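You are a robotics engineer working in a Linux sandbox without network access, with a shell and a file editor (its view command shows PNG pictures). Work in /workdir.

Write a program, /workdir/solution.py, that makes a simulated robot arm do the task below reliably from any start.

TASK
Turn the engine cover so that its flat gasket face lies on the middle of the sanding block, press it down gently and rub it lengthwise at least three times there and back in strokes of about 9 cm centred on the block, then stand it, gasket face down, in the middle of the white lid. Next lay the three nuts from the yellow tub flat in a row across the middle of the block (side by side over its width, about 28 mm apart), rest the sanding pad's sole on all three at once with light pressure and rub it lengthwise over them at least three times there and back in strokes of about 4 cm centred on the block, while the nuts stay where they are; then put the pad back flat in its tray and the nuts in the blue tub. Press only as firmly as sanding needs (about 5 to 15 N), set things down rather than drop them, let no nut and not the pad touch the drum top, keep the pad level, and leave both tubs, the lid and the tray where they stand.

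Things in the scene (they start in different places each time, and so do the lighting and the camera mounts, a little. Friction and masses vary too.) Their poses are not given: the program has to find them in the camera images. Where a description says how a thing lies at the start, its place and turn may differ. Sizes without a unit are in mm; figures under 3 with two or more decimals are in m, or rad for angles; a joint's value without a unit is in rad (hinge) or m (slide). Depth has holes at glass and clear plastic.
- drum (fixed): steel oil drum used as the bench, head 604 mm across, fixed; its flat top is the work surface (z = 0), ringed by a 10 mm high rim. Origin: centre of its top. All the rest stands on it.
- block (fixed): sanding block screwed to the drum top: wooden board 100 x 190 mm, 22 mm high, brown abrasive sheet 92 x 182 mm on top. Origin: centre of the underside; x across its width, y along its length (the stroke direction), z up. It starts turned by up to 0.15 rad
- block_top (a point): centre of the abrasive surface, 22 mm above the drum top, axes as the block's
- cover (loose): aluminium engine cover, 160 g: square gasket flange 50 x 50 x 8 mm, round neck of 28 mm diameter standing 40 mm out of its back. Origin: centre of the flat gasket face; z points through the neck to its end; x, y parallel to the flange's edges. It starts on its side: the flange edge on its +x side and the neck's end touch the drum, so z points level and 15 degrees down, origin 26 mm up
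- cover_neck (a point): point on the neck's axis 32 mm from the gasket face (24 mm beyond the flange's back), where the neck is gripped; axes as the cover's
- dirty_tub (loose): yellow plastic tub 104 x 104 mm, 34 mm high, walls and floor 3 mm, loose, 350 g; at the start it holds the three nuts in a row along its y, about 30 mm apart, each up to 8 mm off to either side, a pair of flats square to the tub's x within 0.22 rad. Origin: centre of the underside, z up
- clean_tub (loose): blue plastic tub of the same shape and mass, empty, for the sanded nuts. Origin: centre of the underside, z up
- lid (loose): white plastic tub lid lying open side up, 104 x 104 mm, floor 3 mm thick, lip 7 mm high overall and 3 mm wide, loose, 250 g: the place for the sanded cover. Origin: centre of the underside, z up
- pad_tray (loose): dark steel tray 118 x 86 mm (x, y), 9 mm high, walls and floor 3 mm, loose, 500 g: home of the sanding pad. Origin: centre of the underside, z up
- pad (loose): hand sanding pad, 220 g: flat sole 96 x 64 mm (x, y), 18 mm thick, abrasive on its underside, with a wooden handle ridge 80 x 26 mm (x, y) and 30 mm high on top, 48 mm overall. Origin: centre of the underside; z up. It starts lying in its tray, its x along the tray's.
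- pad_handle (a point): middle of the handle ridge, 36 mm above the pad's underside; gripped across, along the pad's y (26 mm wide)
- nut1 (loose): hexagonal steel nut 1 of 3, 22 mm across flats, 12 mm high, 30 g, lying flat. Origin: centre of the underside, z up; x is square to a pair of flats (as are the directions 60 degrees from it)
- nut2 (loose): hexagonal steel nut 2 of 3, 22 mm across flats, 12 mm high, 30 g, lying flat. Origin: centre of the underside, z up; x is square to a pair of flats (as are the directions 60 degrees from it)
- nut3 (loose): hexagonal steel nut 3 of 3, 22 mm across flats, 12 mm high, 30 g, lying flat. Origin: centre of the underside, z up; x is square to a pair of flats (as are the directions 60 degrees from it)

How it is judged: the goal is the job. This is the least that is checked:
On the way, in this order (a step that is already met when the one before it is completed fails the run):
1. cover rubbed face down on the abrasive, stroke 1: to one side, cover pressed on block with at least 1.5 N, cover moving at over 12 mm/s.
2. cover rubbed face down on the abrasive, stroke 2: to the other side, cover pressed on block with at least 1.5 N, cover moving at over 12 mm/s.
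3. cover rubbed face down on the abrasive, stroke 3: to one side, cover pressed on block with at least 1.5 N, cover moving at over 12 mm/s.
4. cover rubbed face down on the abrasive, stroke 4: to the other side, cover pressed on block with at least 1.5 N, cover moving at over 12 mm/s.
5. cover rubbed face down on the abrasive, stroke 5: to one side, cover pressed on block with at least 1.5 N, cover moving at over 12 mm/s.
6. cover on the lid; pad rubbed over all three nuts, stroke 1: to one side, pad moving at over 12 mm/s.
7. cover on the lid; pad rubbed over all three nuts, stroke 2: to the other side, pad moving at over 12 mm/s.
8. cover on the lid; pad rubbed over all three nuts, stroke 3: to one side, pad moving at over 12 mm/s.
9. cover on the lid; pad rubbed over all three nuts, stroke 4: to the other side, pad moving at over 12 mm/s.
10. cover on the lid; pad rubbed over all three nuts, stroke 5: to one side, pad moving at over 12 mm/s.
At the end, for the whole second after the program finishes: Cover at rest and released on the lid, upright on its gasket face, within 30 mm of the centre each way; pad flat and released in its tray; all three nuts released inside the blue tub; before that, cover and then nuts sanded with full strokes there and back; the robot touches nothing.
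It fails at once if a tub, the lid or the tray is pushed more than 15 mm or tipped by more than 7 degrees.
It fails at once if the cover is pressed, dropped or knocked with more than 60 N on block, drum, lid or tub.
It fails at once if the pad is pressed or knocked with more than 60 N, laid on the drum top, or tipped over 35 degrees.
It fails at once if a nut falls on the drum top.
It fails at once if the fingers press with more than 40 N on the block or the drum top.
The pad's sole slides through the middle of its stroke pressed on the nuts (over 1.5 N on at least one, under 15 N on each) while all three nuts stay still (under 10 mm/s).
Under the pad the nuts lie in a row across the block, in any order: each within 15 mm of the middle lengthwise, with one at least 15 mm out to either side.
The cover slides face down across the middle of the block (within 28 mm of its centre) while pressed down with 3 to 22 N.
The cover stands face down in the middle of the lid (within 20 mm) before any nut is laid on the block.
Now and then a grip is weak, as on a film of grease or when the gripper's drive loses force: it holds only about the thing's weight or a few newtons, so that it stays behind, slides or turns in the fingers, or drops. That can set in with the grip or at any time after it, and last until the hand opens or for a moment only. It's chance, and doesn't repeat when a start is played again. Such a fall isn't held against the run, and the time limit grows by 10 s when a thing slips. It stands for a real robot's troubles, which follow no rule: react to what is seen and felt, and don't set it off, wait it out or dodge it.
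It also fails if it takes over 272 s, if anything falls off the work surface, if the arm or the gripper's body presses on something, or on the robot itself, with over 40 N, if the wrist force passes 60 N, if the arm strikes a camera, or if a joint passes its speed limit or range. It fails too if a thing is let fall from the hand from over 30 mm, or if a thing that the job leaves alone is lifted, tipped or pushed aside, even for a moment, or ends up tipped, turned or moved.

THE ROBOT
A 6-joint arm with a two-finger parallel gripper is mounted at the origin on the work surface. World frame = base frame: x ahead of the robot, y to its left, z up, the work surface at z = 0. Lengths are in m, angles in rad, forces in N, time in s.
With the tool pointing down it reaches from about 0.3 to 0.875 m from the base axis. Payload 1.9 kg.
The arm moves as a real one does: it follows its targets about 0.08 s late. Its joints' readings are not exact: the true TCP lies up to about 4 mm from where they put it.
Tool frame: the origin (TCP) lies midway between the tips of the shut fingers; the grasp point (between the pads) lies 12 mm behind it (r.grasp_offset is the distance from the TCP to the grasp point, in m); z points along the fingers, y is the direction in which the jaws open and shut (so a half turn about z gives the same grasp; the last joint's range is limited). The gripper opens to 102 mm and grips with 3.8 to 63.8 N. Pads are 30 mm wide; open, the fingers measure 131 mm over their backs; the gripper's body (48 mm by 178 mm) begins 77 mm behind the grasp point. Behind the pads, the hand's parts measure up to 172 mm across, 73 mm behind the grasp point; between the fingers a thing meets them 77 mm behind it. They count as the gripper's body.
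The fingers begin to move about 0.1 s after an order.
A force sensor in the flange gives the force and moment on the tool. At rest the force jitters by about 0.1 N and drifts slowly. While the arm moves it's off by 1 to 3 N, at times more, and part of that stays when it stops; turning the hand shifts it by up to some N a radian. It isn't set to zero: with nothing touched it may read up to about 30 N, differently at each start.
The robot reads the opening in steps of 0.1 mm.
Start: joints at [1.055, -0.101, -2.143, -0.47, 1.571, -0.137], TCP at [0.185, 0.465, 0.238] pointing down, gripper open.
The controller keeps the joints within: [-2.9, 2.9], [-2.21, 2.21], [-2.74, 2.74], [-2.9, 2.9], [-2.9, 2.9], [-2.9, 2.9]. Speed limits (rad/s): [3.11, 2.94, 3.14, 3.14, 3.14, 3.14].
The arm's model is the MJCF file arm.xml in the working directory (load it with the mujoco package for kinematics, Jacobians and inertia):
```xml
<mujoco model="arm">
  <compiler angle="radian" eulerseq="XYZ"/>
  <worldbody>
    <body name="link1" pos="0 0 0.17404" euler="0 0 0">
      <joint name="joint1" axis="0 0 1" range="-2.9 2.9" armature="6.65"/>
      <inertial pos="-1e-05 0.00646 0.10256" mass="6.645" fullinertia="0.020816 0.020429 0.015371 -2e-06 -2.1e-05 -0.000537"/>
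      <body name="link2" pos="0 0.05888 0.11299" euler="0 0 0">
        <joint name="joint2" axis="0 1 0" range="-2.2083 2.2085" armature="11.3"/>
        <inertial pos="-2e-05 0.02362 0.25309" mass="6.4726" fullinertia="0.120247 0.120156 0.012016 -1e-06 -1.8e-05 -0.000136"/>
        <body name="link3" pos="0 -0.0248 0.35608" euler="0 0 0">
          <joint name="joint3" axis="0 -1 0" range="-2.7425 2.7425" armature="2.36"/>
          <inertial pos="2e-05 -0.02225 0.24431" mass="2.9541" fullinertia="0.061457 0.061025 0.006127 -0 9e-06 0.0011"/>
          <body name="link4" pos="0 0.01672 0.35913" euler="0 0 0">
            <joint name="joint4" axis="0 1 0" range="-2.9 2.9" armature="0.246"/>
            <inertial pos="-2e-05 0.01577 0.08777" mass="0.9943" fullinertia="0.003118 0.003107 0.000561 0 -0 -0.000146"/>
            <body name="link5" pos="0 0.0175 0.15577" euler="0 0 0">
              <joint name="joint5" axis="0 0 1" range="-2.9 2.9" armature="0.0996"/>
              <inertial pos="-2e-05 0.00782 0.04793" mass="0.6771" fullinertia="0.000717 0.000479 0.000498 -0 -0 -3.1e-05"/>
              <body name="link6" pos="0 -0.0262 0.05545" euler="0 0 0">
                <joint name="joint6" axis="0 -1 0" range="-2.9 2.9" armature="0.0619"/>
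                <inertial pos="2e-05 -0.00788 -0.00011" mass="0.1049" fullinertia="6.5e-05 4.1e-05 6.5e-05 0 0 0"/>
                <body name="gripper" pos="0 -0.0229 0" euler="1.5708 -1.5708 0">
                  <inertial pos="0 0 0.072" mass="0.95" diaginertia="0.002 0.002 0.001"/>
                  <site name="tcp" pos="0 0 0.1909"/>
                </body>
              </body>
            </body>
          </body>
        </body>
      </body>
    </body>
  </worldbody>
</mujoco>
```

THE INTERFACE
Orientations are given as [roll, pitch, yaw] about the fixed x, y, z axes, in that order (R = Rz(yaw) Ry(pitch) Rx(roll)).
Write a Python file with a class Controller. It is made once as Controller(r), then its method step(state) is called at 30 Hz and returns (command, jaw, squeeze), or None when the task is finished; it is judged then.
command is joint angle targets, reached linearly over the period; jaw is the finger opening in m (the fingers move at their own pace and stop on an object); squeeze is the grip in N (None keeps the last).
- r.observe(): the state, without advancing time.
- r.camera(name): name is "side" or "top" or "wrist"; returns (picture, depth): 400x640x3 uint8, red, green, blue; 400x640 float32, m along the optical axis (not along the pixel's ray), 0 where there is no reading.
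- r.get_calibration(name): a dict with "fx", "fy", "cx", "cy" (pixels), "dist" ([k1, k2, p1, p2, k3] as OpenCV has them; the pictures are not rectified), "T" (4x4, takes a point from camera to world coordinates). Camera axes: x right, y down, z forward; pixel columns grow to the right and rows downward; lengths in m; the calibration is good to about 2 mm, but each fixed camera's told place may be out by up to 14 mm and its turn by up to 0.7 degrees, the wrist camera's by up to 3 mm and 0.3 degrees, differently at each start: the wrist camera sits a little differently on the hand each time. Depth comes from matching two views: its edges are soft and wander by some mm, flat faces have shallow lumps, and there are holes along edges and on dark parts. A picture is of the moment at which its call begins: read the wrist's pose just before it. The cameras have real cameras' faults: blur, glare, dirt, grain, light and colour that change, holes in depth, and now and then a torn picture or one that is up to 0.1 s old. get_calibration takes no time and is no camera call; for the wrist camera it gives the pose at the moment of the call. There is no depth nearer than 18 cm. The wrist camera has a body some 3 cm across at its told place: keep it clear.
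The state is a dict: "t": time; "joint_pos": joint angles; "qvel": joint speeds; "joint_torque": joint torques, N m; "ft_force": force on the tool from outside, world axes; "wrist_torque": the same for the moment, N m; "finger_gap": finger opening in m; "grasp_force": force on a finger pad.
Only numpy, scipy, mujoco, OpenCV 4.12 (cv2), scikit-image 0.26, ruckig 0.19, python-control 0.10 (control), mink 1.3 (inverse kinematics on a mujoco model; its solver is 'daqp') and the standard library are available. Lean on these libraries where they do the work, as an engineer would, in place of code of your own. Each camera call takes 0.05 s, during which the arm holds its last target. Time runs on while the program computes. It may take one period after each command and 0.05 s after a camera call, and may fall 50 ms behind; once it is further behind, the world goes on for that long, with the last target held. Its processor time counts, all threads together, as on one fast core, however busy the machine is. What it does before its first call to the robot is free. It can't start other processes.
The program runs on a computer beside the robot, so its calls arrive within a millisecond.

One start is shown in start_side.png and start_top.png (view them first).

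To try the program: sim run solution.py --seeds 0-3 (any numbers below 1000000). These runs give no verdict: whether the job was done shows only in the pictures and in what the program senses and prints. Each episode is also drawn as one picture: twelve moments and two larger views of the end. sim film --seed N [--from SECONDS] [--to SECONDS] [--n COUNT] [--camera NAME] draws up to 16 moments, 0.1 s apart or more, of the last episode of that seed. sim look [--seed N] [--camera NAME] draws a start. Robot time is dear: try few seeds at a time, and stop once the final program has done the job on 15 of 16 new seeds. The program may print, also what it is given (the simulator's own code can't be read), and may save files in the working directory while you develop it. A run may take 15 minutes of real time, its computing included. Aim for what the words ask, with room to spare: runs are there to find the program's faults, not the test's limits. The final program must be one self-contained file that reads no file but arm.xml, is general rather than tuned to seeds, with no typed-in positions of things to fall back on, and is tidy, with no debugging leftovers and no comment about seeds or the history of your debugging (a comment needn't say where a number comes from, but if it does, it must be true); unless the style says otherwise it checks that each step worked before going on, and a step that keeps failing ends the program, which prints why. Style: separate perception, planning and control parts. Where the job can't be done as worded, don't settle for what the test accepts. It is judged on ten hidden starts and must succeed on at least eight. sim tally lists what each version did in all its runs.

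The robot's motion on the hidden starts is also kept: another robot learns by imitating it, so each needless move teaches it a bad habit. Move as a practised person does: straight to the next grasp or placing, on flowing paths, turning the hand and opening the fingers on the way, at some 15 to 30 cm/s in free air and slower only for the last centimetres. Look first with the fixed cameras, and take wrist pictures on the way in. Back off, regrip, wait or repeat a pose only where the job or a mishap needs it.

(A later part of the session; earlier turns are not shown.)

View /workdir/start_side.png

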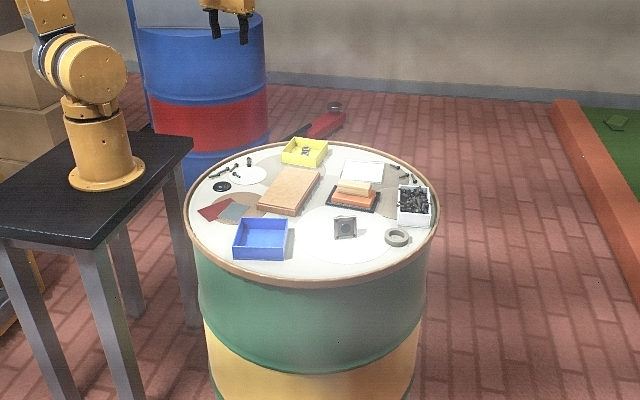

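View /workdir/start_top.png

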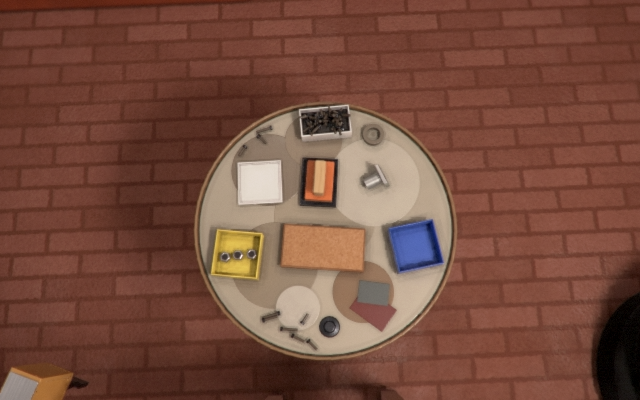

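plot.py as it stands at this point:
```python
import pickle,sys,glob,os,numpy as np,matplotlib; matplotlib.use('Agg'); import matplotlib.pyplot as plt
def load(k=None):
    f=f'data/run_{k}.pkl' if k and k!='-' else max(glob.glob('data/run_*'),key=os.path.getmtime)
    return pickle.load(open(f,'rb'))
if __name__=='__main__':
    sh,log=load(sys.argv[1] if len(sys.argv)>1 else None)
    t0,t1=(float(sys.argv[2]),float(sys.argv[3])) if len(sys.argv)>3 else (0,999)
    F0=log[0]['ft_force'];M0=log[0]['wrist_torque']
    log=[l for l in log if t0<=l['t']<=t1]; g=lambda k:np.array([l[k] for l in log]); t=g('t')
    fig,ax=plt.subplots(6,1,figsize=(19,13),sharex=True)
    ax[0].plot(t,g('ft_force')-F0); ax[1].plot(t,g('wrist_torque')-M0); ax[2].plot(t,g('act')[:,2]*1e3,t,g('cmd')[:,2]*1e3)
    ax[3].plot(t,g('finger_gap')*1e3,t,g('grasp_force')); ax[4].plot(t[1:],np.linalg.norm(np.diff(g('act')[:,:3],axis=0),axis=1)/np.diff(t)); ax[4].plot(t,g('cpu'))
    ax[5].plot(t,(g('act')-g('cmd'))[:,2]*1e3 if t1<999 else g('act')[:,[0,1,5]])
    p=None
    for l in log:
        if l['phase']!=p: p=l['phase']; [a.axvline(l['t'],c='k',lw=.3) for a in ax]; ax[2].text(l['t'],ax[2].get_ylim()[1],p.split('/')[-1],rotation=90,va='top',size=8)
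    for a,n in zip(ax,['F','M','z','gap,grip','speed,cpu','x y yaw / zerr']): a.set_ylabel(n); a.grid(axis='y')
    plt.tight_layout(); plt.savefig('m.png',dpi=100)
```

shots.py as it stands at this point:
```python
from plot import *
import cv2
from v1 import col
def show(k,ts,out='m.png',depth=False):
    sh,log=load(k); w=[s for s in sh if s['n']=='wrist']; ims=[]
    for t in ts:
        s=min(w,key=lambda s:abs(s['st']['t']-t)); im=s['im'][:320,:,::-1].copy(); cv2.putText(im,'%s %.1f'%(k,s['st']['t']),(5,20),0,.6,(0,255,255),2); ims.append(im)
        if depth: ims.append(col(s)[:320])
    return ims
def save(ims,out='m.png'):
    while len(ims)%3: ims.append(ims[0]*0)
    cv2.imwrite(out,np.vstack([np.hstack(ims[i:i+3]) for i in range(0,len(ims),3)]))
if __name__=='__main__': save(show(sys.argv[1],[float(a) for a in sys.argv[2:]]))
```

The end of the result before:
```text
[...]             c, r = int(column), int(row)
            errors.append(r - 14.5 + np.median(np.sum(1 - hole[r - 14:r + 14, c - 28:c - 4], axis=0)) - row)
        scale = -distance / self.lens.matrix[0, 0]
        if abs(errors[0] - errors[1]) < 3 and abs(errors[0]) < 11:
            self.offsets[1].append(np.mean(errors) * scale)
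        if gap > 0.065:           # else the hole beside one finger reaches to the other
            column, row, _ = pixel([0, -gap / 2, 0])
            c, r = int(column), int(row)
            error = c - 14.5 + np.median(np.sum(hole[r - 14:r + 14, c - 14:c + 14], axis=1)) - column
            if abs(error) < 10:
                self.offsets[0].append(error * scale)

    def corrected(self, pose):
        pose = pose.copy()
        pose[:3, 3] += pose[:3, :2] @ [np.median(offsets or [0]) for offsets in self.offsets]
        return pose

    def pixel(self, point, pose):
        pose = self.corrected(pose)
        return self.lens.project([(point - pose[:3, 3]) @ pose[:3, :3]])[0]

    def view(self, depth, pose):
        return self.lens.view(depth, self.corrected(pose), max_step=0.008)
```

```bash
cd /workdir && cat > ph.py <<'E'
from plot import *
sh,log=load(sys.argv[1]); t0,t1=float(sys.argv[2]),float(sys.argv[3]); p=None
np.set_printoptions(precision=3,suppress=True)
for l in log:
    if t0<=l['t']<=t1 and l['phase']!=p: p=l['phase']; print('%.1f'%l['t'],p,l['act'], '%.1f'%(l['finger_gap']*1e3))
print([round(s['st']['t'],1) for s in sh if t0<=s['st']['t']<=t1])
E
python ph.py 321990 45 90; python ph.py 302668 33 60; python plot.py 302668 34 48; cp m.png m2.png; python shots.py 302668 32.5 38.5 42 46 48 50
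```

View /workdir/m.png

View /workdir/m2.png

```text
45.0 do_nuts/lay_nuts/take_nut/move_in [ 0.444  0.226  0.04  -0.001  0.002 -1.259] 33.0
45.5 do_nuts/lay_nuts/take_nut/grip [ 0.445  0.226  0.019 -0.     0.    -1.261] 33.0
45.8 do_nuts/lay_nuts/put_nut/touch_down [ 0.445  0.226  0.019  0.    -0.001 -1.261] 21.7
46.9 recover [ 0.484  0.101  0.068  0.    -0.003 -0.59 ] 15.6
47.6 recover/look_over [ 0.502  0.039  0.082  0.     0.005 -0.263] 0.5
49.7 do_nuts/lay_nuts/take_nut/move_in [ 0.405  0.157  0.17  -0.     0.001 -0.263] 100.0
51.5 do_nuts/lay_nuts/take_nut/grip [ 0.46   0.175  0.019  0.    -0.    -1.377] 33.0
51.8 do_nuts/lay_nuts/put_nut/touch_down [ 0.46   0.175  0.019  0.    -0.001 -1.377] 22.0
54.2 do_nuts/lay_nuts/put_nut/release [ 0.509  0.001  0.038 -0.    -0.001 -0.06 ] 22.0
54.4 do_nuts/lay_nuts/take_nut/move_in [ 0.509  0.001  0.038 -0.    -0.001 -0.06 ] 29.6
57.5 do_nuts/lay_nuts/take_nut/grip [ 0.478  0.117  0.016  0.     0.    -1.535] 33.0
57.8 do_nuts/lay_nuts/put_nut/touch_down [ 0.478  0.117  0.016  0.    -0.    -1.535] 23.6
60.4 do_nuts/lay_nuts/put_nut/release [ 0.479  0.002  0.037 -0.    -0.002 -0.06 ] 23.6
60.6 do_nuts/lay_nuts/take_nut/move_in [ 0.479  0.002  0.037 -0.    -0.001 -0.06 ] 29.9
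62.5 recover [ 0.479  0.13   0.023  0.    -0.002 -1.244] 33.0
63.0 recover/look_over [ 0.477  0.13   0.042 -0.001  0.006 -1.244] 33.0
64.2 do_nuts/lay_nuts/take_nut/move_in [ 0.435  0.19   0.168 -0.001  0.004 -0.926] 100.0
66.0 do_nuts/lay_nuts/take_nut/grip [ 0.478  0.118  0.016  0.    -0.    -1.637] 33.0
66.3 do_nuts/lay_nuts/put_nut/touch_down [ 0.478  0.118  0.016  0.    -0.001 -1.636] 22.6
68.0 recover [ 0.452  0.004  0.058 -0.001 -0.01  -0.064] 22.4
68.2 recover/touch_down [ 0.451  0.004  0.065 -0.001 -0.009 -0.066] 21.8
69.8 recover/release [ 0.476  0.118  0.028 -0.001  0.008 -1.635] 21.8
70.0 recover [ 0.479  0.119  0.033  0.001 -0.004 -1.635] 31.0
70.3 recover/look_over [ 0.478  0.118  0.048 -0.     0.003 -1.636] 32.9
72.8 do_nuts/lay_nuts/take_nut/move_in [ 0.424  0.063  0.17  -0.    -0.    -0.975] 100.0
74.6 do_nuts/lay_nuts/take_nut/grip [ 0.461  0.005  0.037  0.     0.002 -0.236] 33.0
74.9 recover [ 0.462  0.005  0.038  0.    -0.    -0.236] 24.3
75.1 recover/release [ 0.462  0.005  0.038  0.    -0.    -0.236] 24.3
75.3 recover [ 0.462  0.005  0.038  0.    -0.    -0.236] 33.5
75.6 recover/look_over [ 0.462  0.005  0.054  0.     0.003 -0.236] 35.3
76.7 do_nuts/lay_nuts/take_nut/move_in [ 0.394  0.021  0.169  0.     0.003 -0.237] 100.0
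78.4 do_nuts/lay_nuts/take_nut/grip [ 0.463  0.006  0.037  0.     0.001 -0.257] 33.0
78.7 recover [ 0.463  0.006  0.038  0.    -0.    -0.257] 24.3
78.9 recover/release [ 0.463  0.006  0.038  0.    -0.    -0.257] 24.3
79.1 recover [ 0.463  0.006  0.038  0.    -0.    -0.257] 33.5
79.5 recover/look_over [ 0.463  0.006  0.054  0.     0.003 -0.257] 35.3
80.5 do_nuts/lay_nuts/take_nut/move_in [ 0.395  0.023  0.169  0.     0.003 -0.258] 100.0
82.3 do_nuts/lay_nuts/take_nut/grip [ 0.462  0.007  0.037  0.     0.001 -0.192] 33.0
82.5 recover [ 0.462  0.007  0.038 -0.    -0.    -0.192] 24.3
82.8 recover/release [ 0.462  0.007  0.038 -0.    -0.    -0.192] 24.3
83.0 recover [ 0.462  0.007  0.038 -0.    -0.    -0.192] 33.5
83.3 recover/look_over [ 0.462  0.007  0.054  0.     0.003 -0.192] 35.3
84.4 do_nuts/lay_nuts/take_nut/move_in [ 0.393  0.02   0.169  0.     0.003 -0.192] 100.0
86.1 do_nuts/lay_nuts/take_nut/grip [ 0.463  0.007  0.038  0.     0.001 -0.233] 33.0
86.3 recover [ 0.464  0.007  0.038 -0.    -0.    -0.233] 24.3
86.6 recover/release [ 0.464  0.007  0.038 -0.    -0.    -0.233] 24.3
86.8 recover [ 0.464  0.007  0.038 -0.    -0.    -0.233] 33.5
87.1 recover/look_over [ 0.463  0.007  0.055  0.     0.003 -0.233] 35.3
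88.2 do_nuts/lay_nuts/take_nut/move_in [ 0.395  0.023  0.169  0.     0.003 -0.234] 100.0
89.9 do_nuts/lay_nuts/take_nut/grip [ 0.464  0.008  0.037  0.     0.002 -0.196] 33.0
[48.7, 49.7, 64.2, 71.5, 72.8, 76.7, 80.5, 84.4, 88.2]
33.0 do_nuts/lay_nuts/put_nut/touch_down [ 0.511  0.011  0.042  0.    -0.    -0.076] 21.7
33.4 do_nuts/lay_nuts/put_nut/release [ 0.512  0.011  0.038  0.    -0.001 -0.076] 21.7
33.6 do_nuts/lay_nuts/take_nut/move_in [ 0.512  0.011  0.038  0.    -0.001 -0.076] 29.6
35.3 do_nuts/lay_nuts/take_nut/grip [ 0.514 -0.171  0.019 -0.    -0.     0.284] 33.0
35.6 do_nuts/lay_nuts/put_nut/touch_down [ 0.514 -0.171  0.019 -0.    -0.001  0.284] 21.7
36.5 recover [ 0.494 -0.044  0.068 -0.    -0.001  0.036] 15.6
37.2 recover/look_over [ 0.482  0.011  0.082  0.001  0.005 -0.073] 0.5
38.2 do_nuts/lay_nuts/take_nut/move_in [ 0.424 -0.039  0.168  0.001  0.003 -0.074] 100.0
40.4 recover [ 0.52  -0.105  0.045 -0.001 -0.003 -1.201] 33.1
41.0 recover/look_over [ 0.517 -0.104  0.062  0.002  0.005 -1.202] 33.0
42.0 do_nuts/lay_nuts/take_nut/move_in [ 0.489 -0.03   0.168  0.001  0.004 -1.202] 100.0
44.0 recover [ 0.521 -0.105  0.045 -0.002 -0.005 -1.151] 33.1
44.5 recover/look_over [ 0.517 -0.103  0.061  0.001  0.005 -1.151] 33.0
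[38.2, 42.0, 45.6, 46.5, 47.9, 49.2, 50.7, 52.1, 53.5, 55.1, 56.7, 58.0, 59.3]
```

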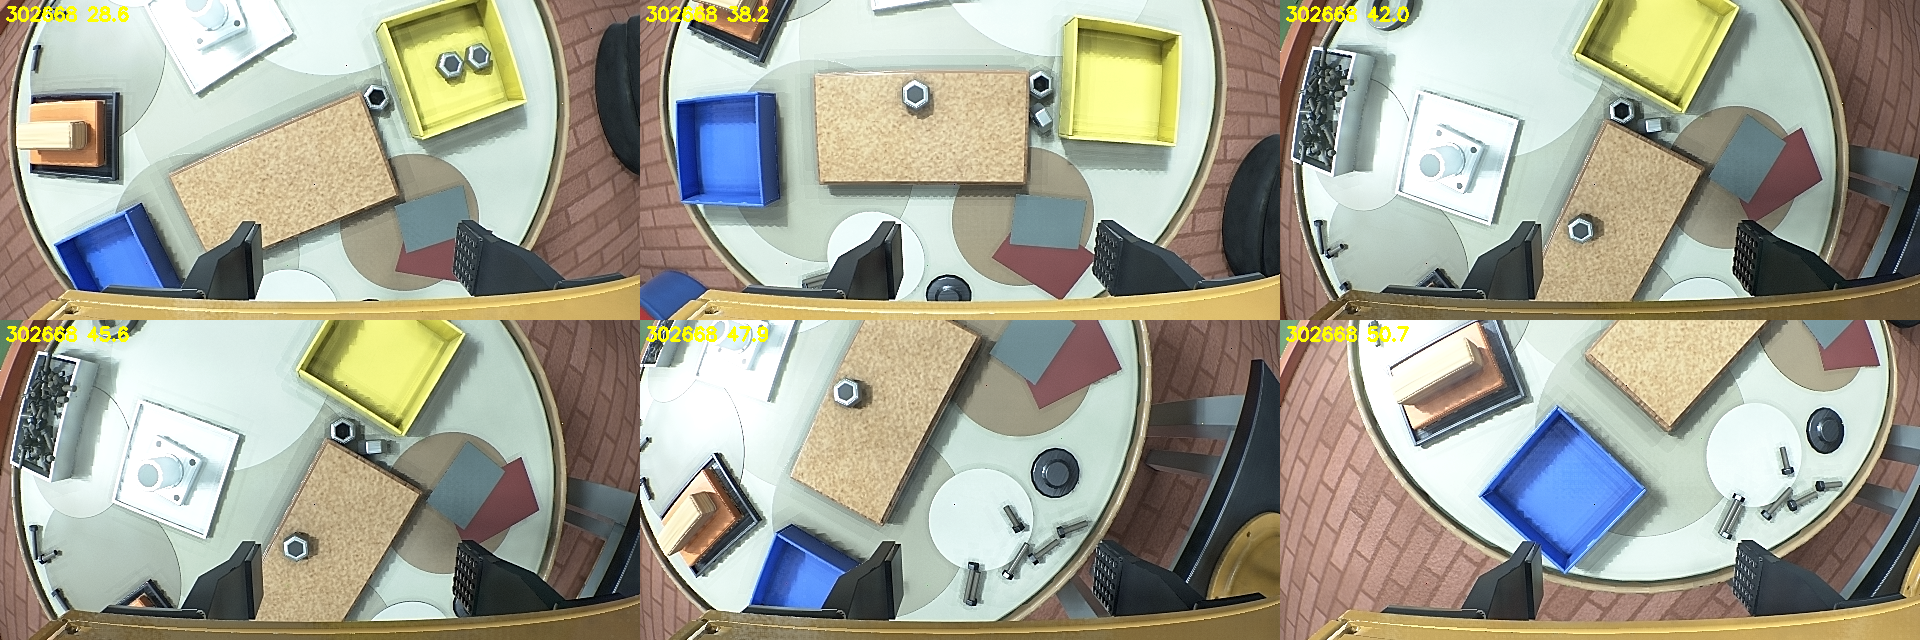

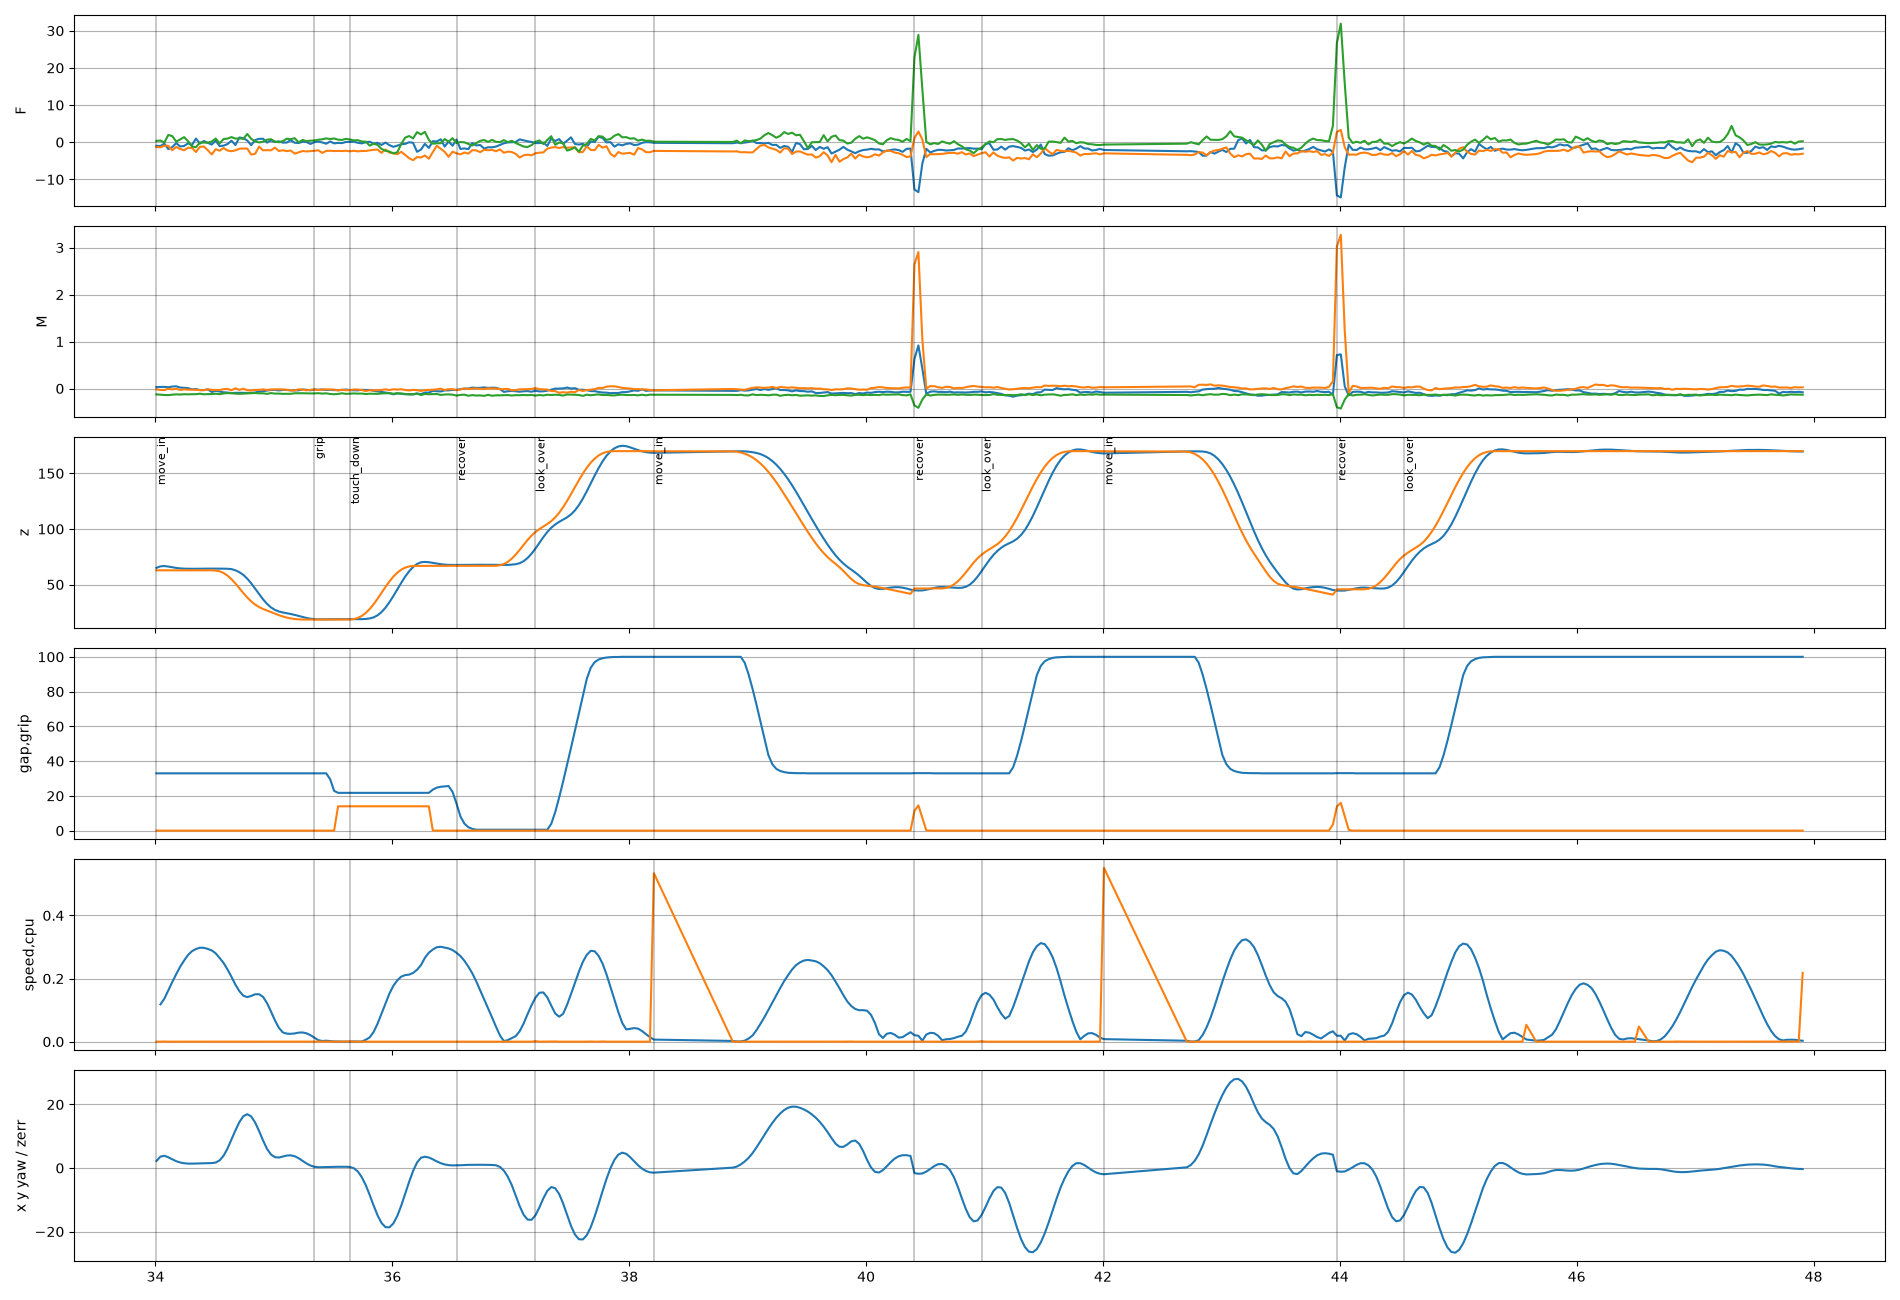

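```bash
cd /workdir && python shots.py 321990 48.7 49.7 64.2 71.5 72.8 76.7; python - <<'E'
import cv2
from plot import *
sh,log=load(321990)
for l in log:
    if 62.2<l['t']<62.7 or 67.8<l['t']<68.2: print('%.2f'%l['t'],np.round(l['ft_force']-log[0]['ft_force'],1),np.round(l['act'],4),np.round(l['cmd'][2],4))
E
cat t11.py t5.py
```

View /workdir/m.png

```text
62.21 [ 0.9 -2.6 -0.4] [ 4.7730e-01  1.2990e-01  3.4200e-02 -8.0000e-04  5.0000e-03 -1.2431e+00] 0.0304
62.24 [ 1.9 -2.6 -0.6] [ 4.7760e-01  1.3000e-01  3.2900e-02 -7.0000e-04  4.0000e-03 -1.2432e+00] 0.0285
62.27 [ 2.2 -2.5  0.2] [ 4.7820e-01  1.3010e-01  3.2000e-02 -4.0000e-04  2.0000e-03 -1.2433e+00] 0.0266
62.31 [ 2.2 -2.8  0.7] [ 4.7890e-01  1.3010e-01  3.1000e-02 -1.0000e-04 -1.0000e-04 -1.2434e+00] 0.0247
62.34 [ 3.1 -3.   0.9] [ 4.7940e-01  1.3020e-01  2.9800e-02  1.0000e-04 -1.7000e-03 -1.2434e+00] 0.023
62.38 [ 2.7 -3.3  1.3] [ 4.7960e-01  1.3020e-01  2.8300e-02  2.0000e-04 -2.6000e-03 -1.2434e+00] 0.0214
62.41 [ 2.4 -3.   0.5] [ 4.7970e-01  1.3020e-01  2.6400e-02  2.0000e-04 -2.6000e-03 -1.2435e+00] 0.0199
62.44 [ 2.6 -2.6  0.8] [ 4.7950e-01  1.3020e-01  2.4400e-02  1.0000e-04 -1.9000e-03 -1.2435e+00] 0.0188
62.48 [-1.7 -1.8 14. ] [ 4.7940e-01  1.3020e-01  2.2500e-02  1.0000e-04 -1.6000e-03 -1.2436e+00] 0.0266
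62.51 [-19.6  -2.9  46.8] [ 4.8010e-01  1.3030e-01  2.1700e-02  3.0000e-04 -4.2000e-03 -1.2445e+00] 0.0266
62.54 [-4.7 -2.6 24.6] [ 4.7990e-01  1.3030e-01  2.1600e-02  2.0000e-04 -3.5000e-03 -1.2446e+00] 0.0266
62.58 [ 2.  -2.8  0.2] [ 4.7920e-01  1.3020e-01  2.2600e-02 -2.0000e-04 -2.0000e-04 -1.2446e+00] 0.0266
62.61 [ 0.7 -3.2 -0.1] [ 4.7890e-01  1.3020e-01  2.4300e-02 -3.0000e-04  5.0000e-04 -1.2445e+00] 0.0266
62.64 [ 1.8 -3.3  0.5] [ 4.7950e-01  1.3030e-01  2.6400e-02  1.0000e-04 -2.3000e-03 -1.2445e+00] 0.0266
62.67 [ 1.3 -2.8 -0.3] [ 4.8020e-01  1.3040e-01  2.8000e-02  4.0000e-04 -5.1000e-03 -1.2445e+00] 0.0266
67.83 [ 1.5 -1.6  1.4] [ 0.4511  0.0063  0.0665 -0.0005 -0.0052 -0.0942] 0.0565
67.86 [ 2.5 -0.2  1.4] [ 0.4515  0.0053  0.0657 -0.0009 -0.0077 -0.0814] 0.0539
67.89 [ 2.6 -0.7  0.9] [ 0.4518  0.0047  0.0639 -0.0011 -0.0094 -0.0726] 0.0519
67.92 [ 2.2 -1.5  1.3] [ 0.4517  0.0044  0.0612 -0.0011 -0.0091 -0.067 ] 0.0507
67.96 [ 1.9 -1.  21.1] [ 0.4519  0.0042  0.0585 -0.0011 -0.0095 -0.0636] 0.0615
67.99 [ 4.  -1.2 18.5] [ 0.4521  0.0042  0.0562 -0.0012 -0.0101 -0.062 ] 0.0615
68.03 [ 4.9 -1.2 12.6] [ 0.4503  0.0044  0.0542  0.     -0.0019 -0.0625] 0.0615
68.06 [ 2.5 -0.9 -1. ] [ 0.4486  0.0047  0.0548  0.001   0.0052 -0.0645] 0.0615
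68.09 [ 1.8 -1.  -1.5] [ 0.4484  0.0047  0.0574  0.001   0.0053 -0.0652] 0.0615
68.12 [ 2.8 -1.5 -0.1] [ 4.496e-01  4.500e-03  6.090e-02  2.000e-04 -5.000e-04 -6.560e-02] 0.0615
68.16 [ 2.8 -1.4  0.5] [ 0.4509  0.0044  0.0635 -0.0006 -0.0063 -0.0659] 0.0615
68.19 [ 2.6 -1.5  0.3] [ 0.4514  0.0043  0.0647 -0.001  -0.0089 -0.066 ] 0.0617
from solution import *
from plot import load
from t5 import survey,arm
import time
np.set_printoptions(precision=3,suppress=True,linewidth=160)
for k,ts in (('321990',[29.9]),('302668',[38.1,43,62.3])):
  sh,log=load(k); sc=survey(sh); W=WristCamera(sh[2]['c']); V=lambda s: sc.level(W.view(s['de'],s['c']['T']))
  sc.register(V(sh[3])); sc.things['cover']=standing(COVER,sc.things['lid'].pos,0,FLOOR); sc.nuts_found=True; P=Planner(arm,sc)
  for t in ts:
    v=V(min(sh,key=lambda s:abs(s['st']['t']-t))); sc.nuts=[]; sc.take_stock(v,sc.things['yellow tub'].pos)
    for n in sc.nuts:
        t0=time.process_time(); g,room=P.nut_grip(n,0); t1=time.process_time(); print(k,t,n.pos,round(n.tilt,2),g,round(room*1e3,1),round(t1-t0,2),P.nut_pull(n,0) if room<.0012 else '')
from solution import *
import pickle,glob,time
np.set_printoptions(precision=2,suppress=True,linewidth=160)
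S=Survey(); arm=Arm()
def survey(sh):
    L=Lens(sh[0]['c']); T=sh[0]['c']['T']
    vs=[L.view(s['de'],T,s['im']) for s in sh[:2]]
    return S(View(np.vstack([a.points for a in vs]),T[:3,3],np.vstack([a.colours for a in vs])))
if __name__=='__main__':
  for f in sorted(glob.glob('data/top*')):
    sh=pickle.load(open(f,'rb')); sc=survey(sh); P=Planner(arm,sc); c=sc.things['cover']; t=time.process_time()
    p=P.cover_plan(c,sh[0]['st']['joint_pos'],False); t=time.process_time()-t
    g=P.neck_grip(c,p.lean,p.yaw); h=in_hand(c,g)
    print(f[9:15],c.pos[:2],'neck %4.0f'%np.degrees(wrap(azimuth(c.rot[:,2])-azimuth(c.pos))),'lean %.0f t %.2f'%(np.degrees(p.lean),t),*P.posture(g,c)[:1],'%.3f'%P.posture(g,c)[1],end=' ')
    if not p.relay:
        for n,y,z in(('block',p.on_block,BLOCK_TOP),('lid',p.on_lid,FLOOR)):
            q,r=P.posture(pose_to_put(h,standing(COVER,sc.things[n].pos,y,z)),c); print(q[3:],'%.3f'%r,end=' ')
    print()
```

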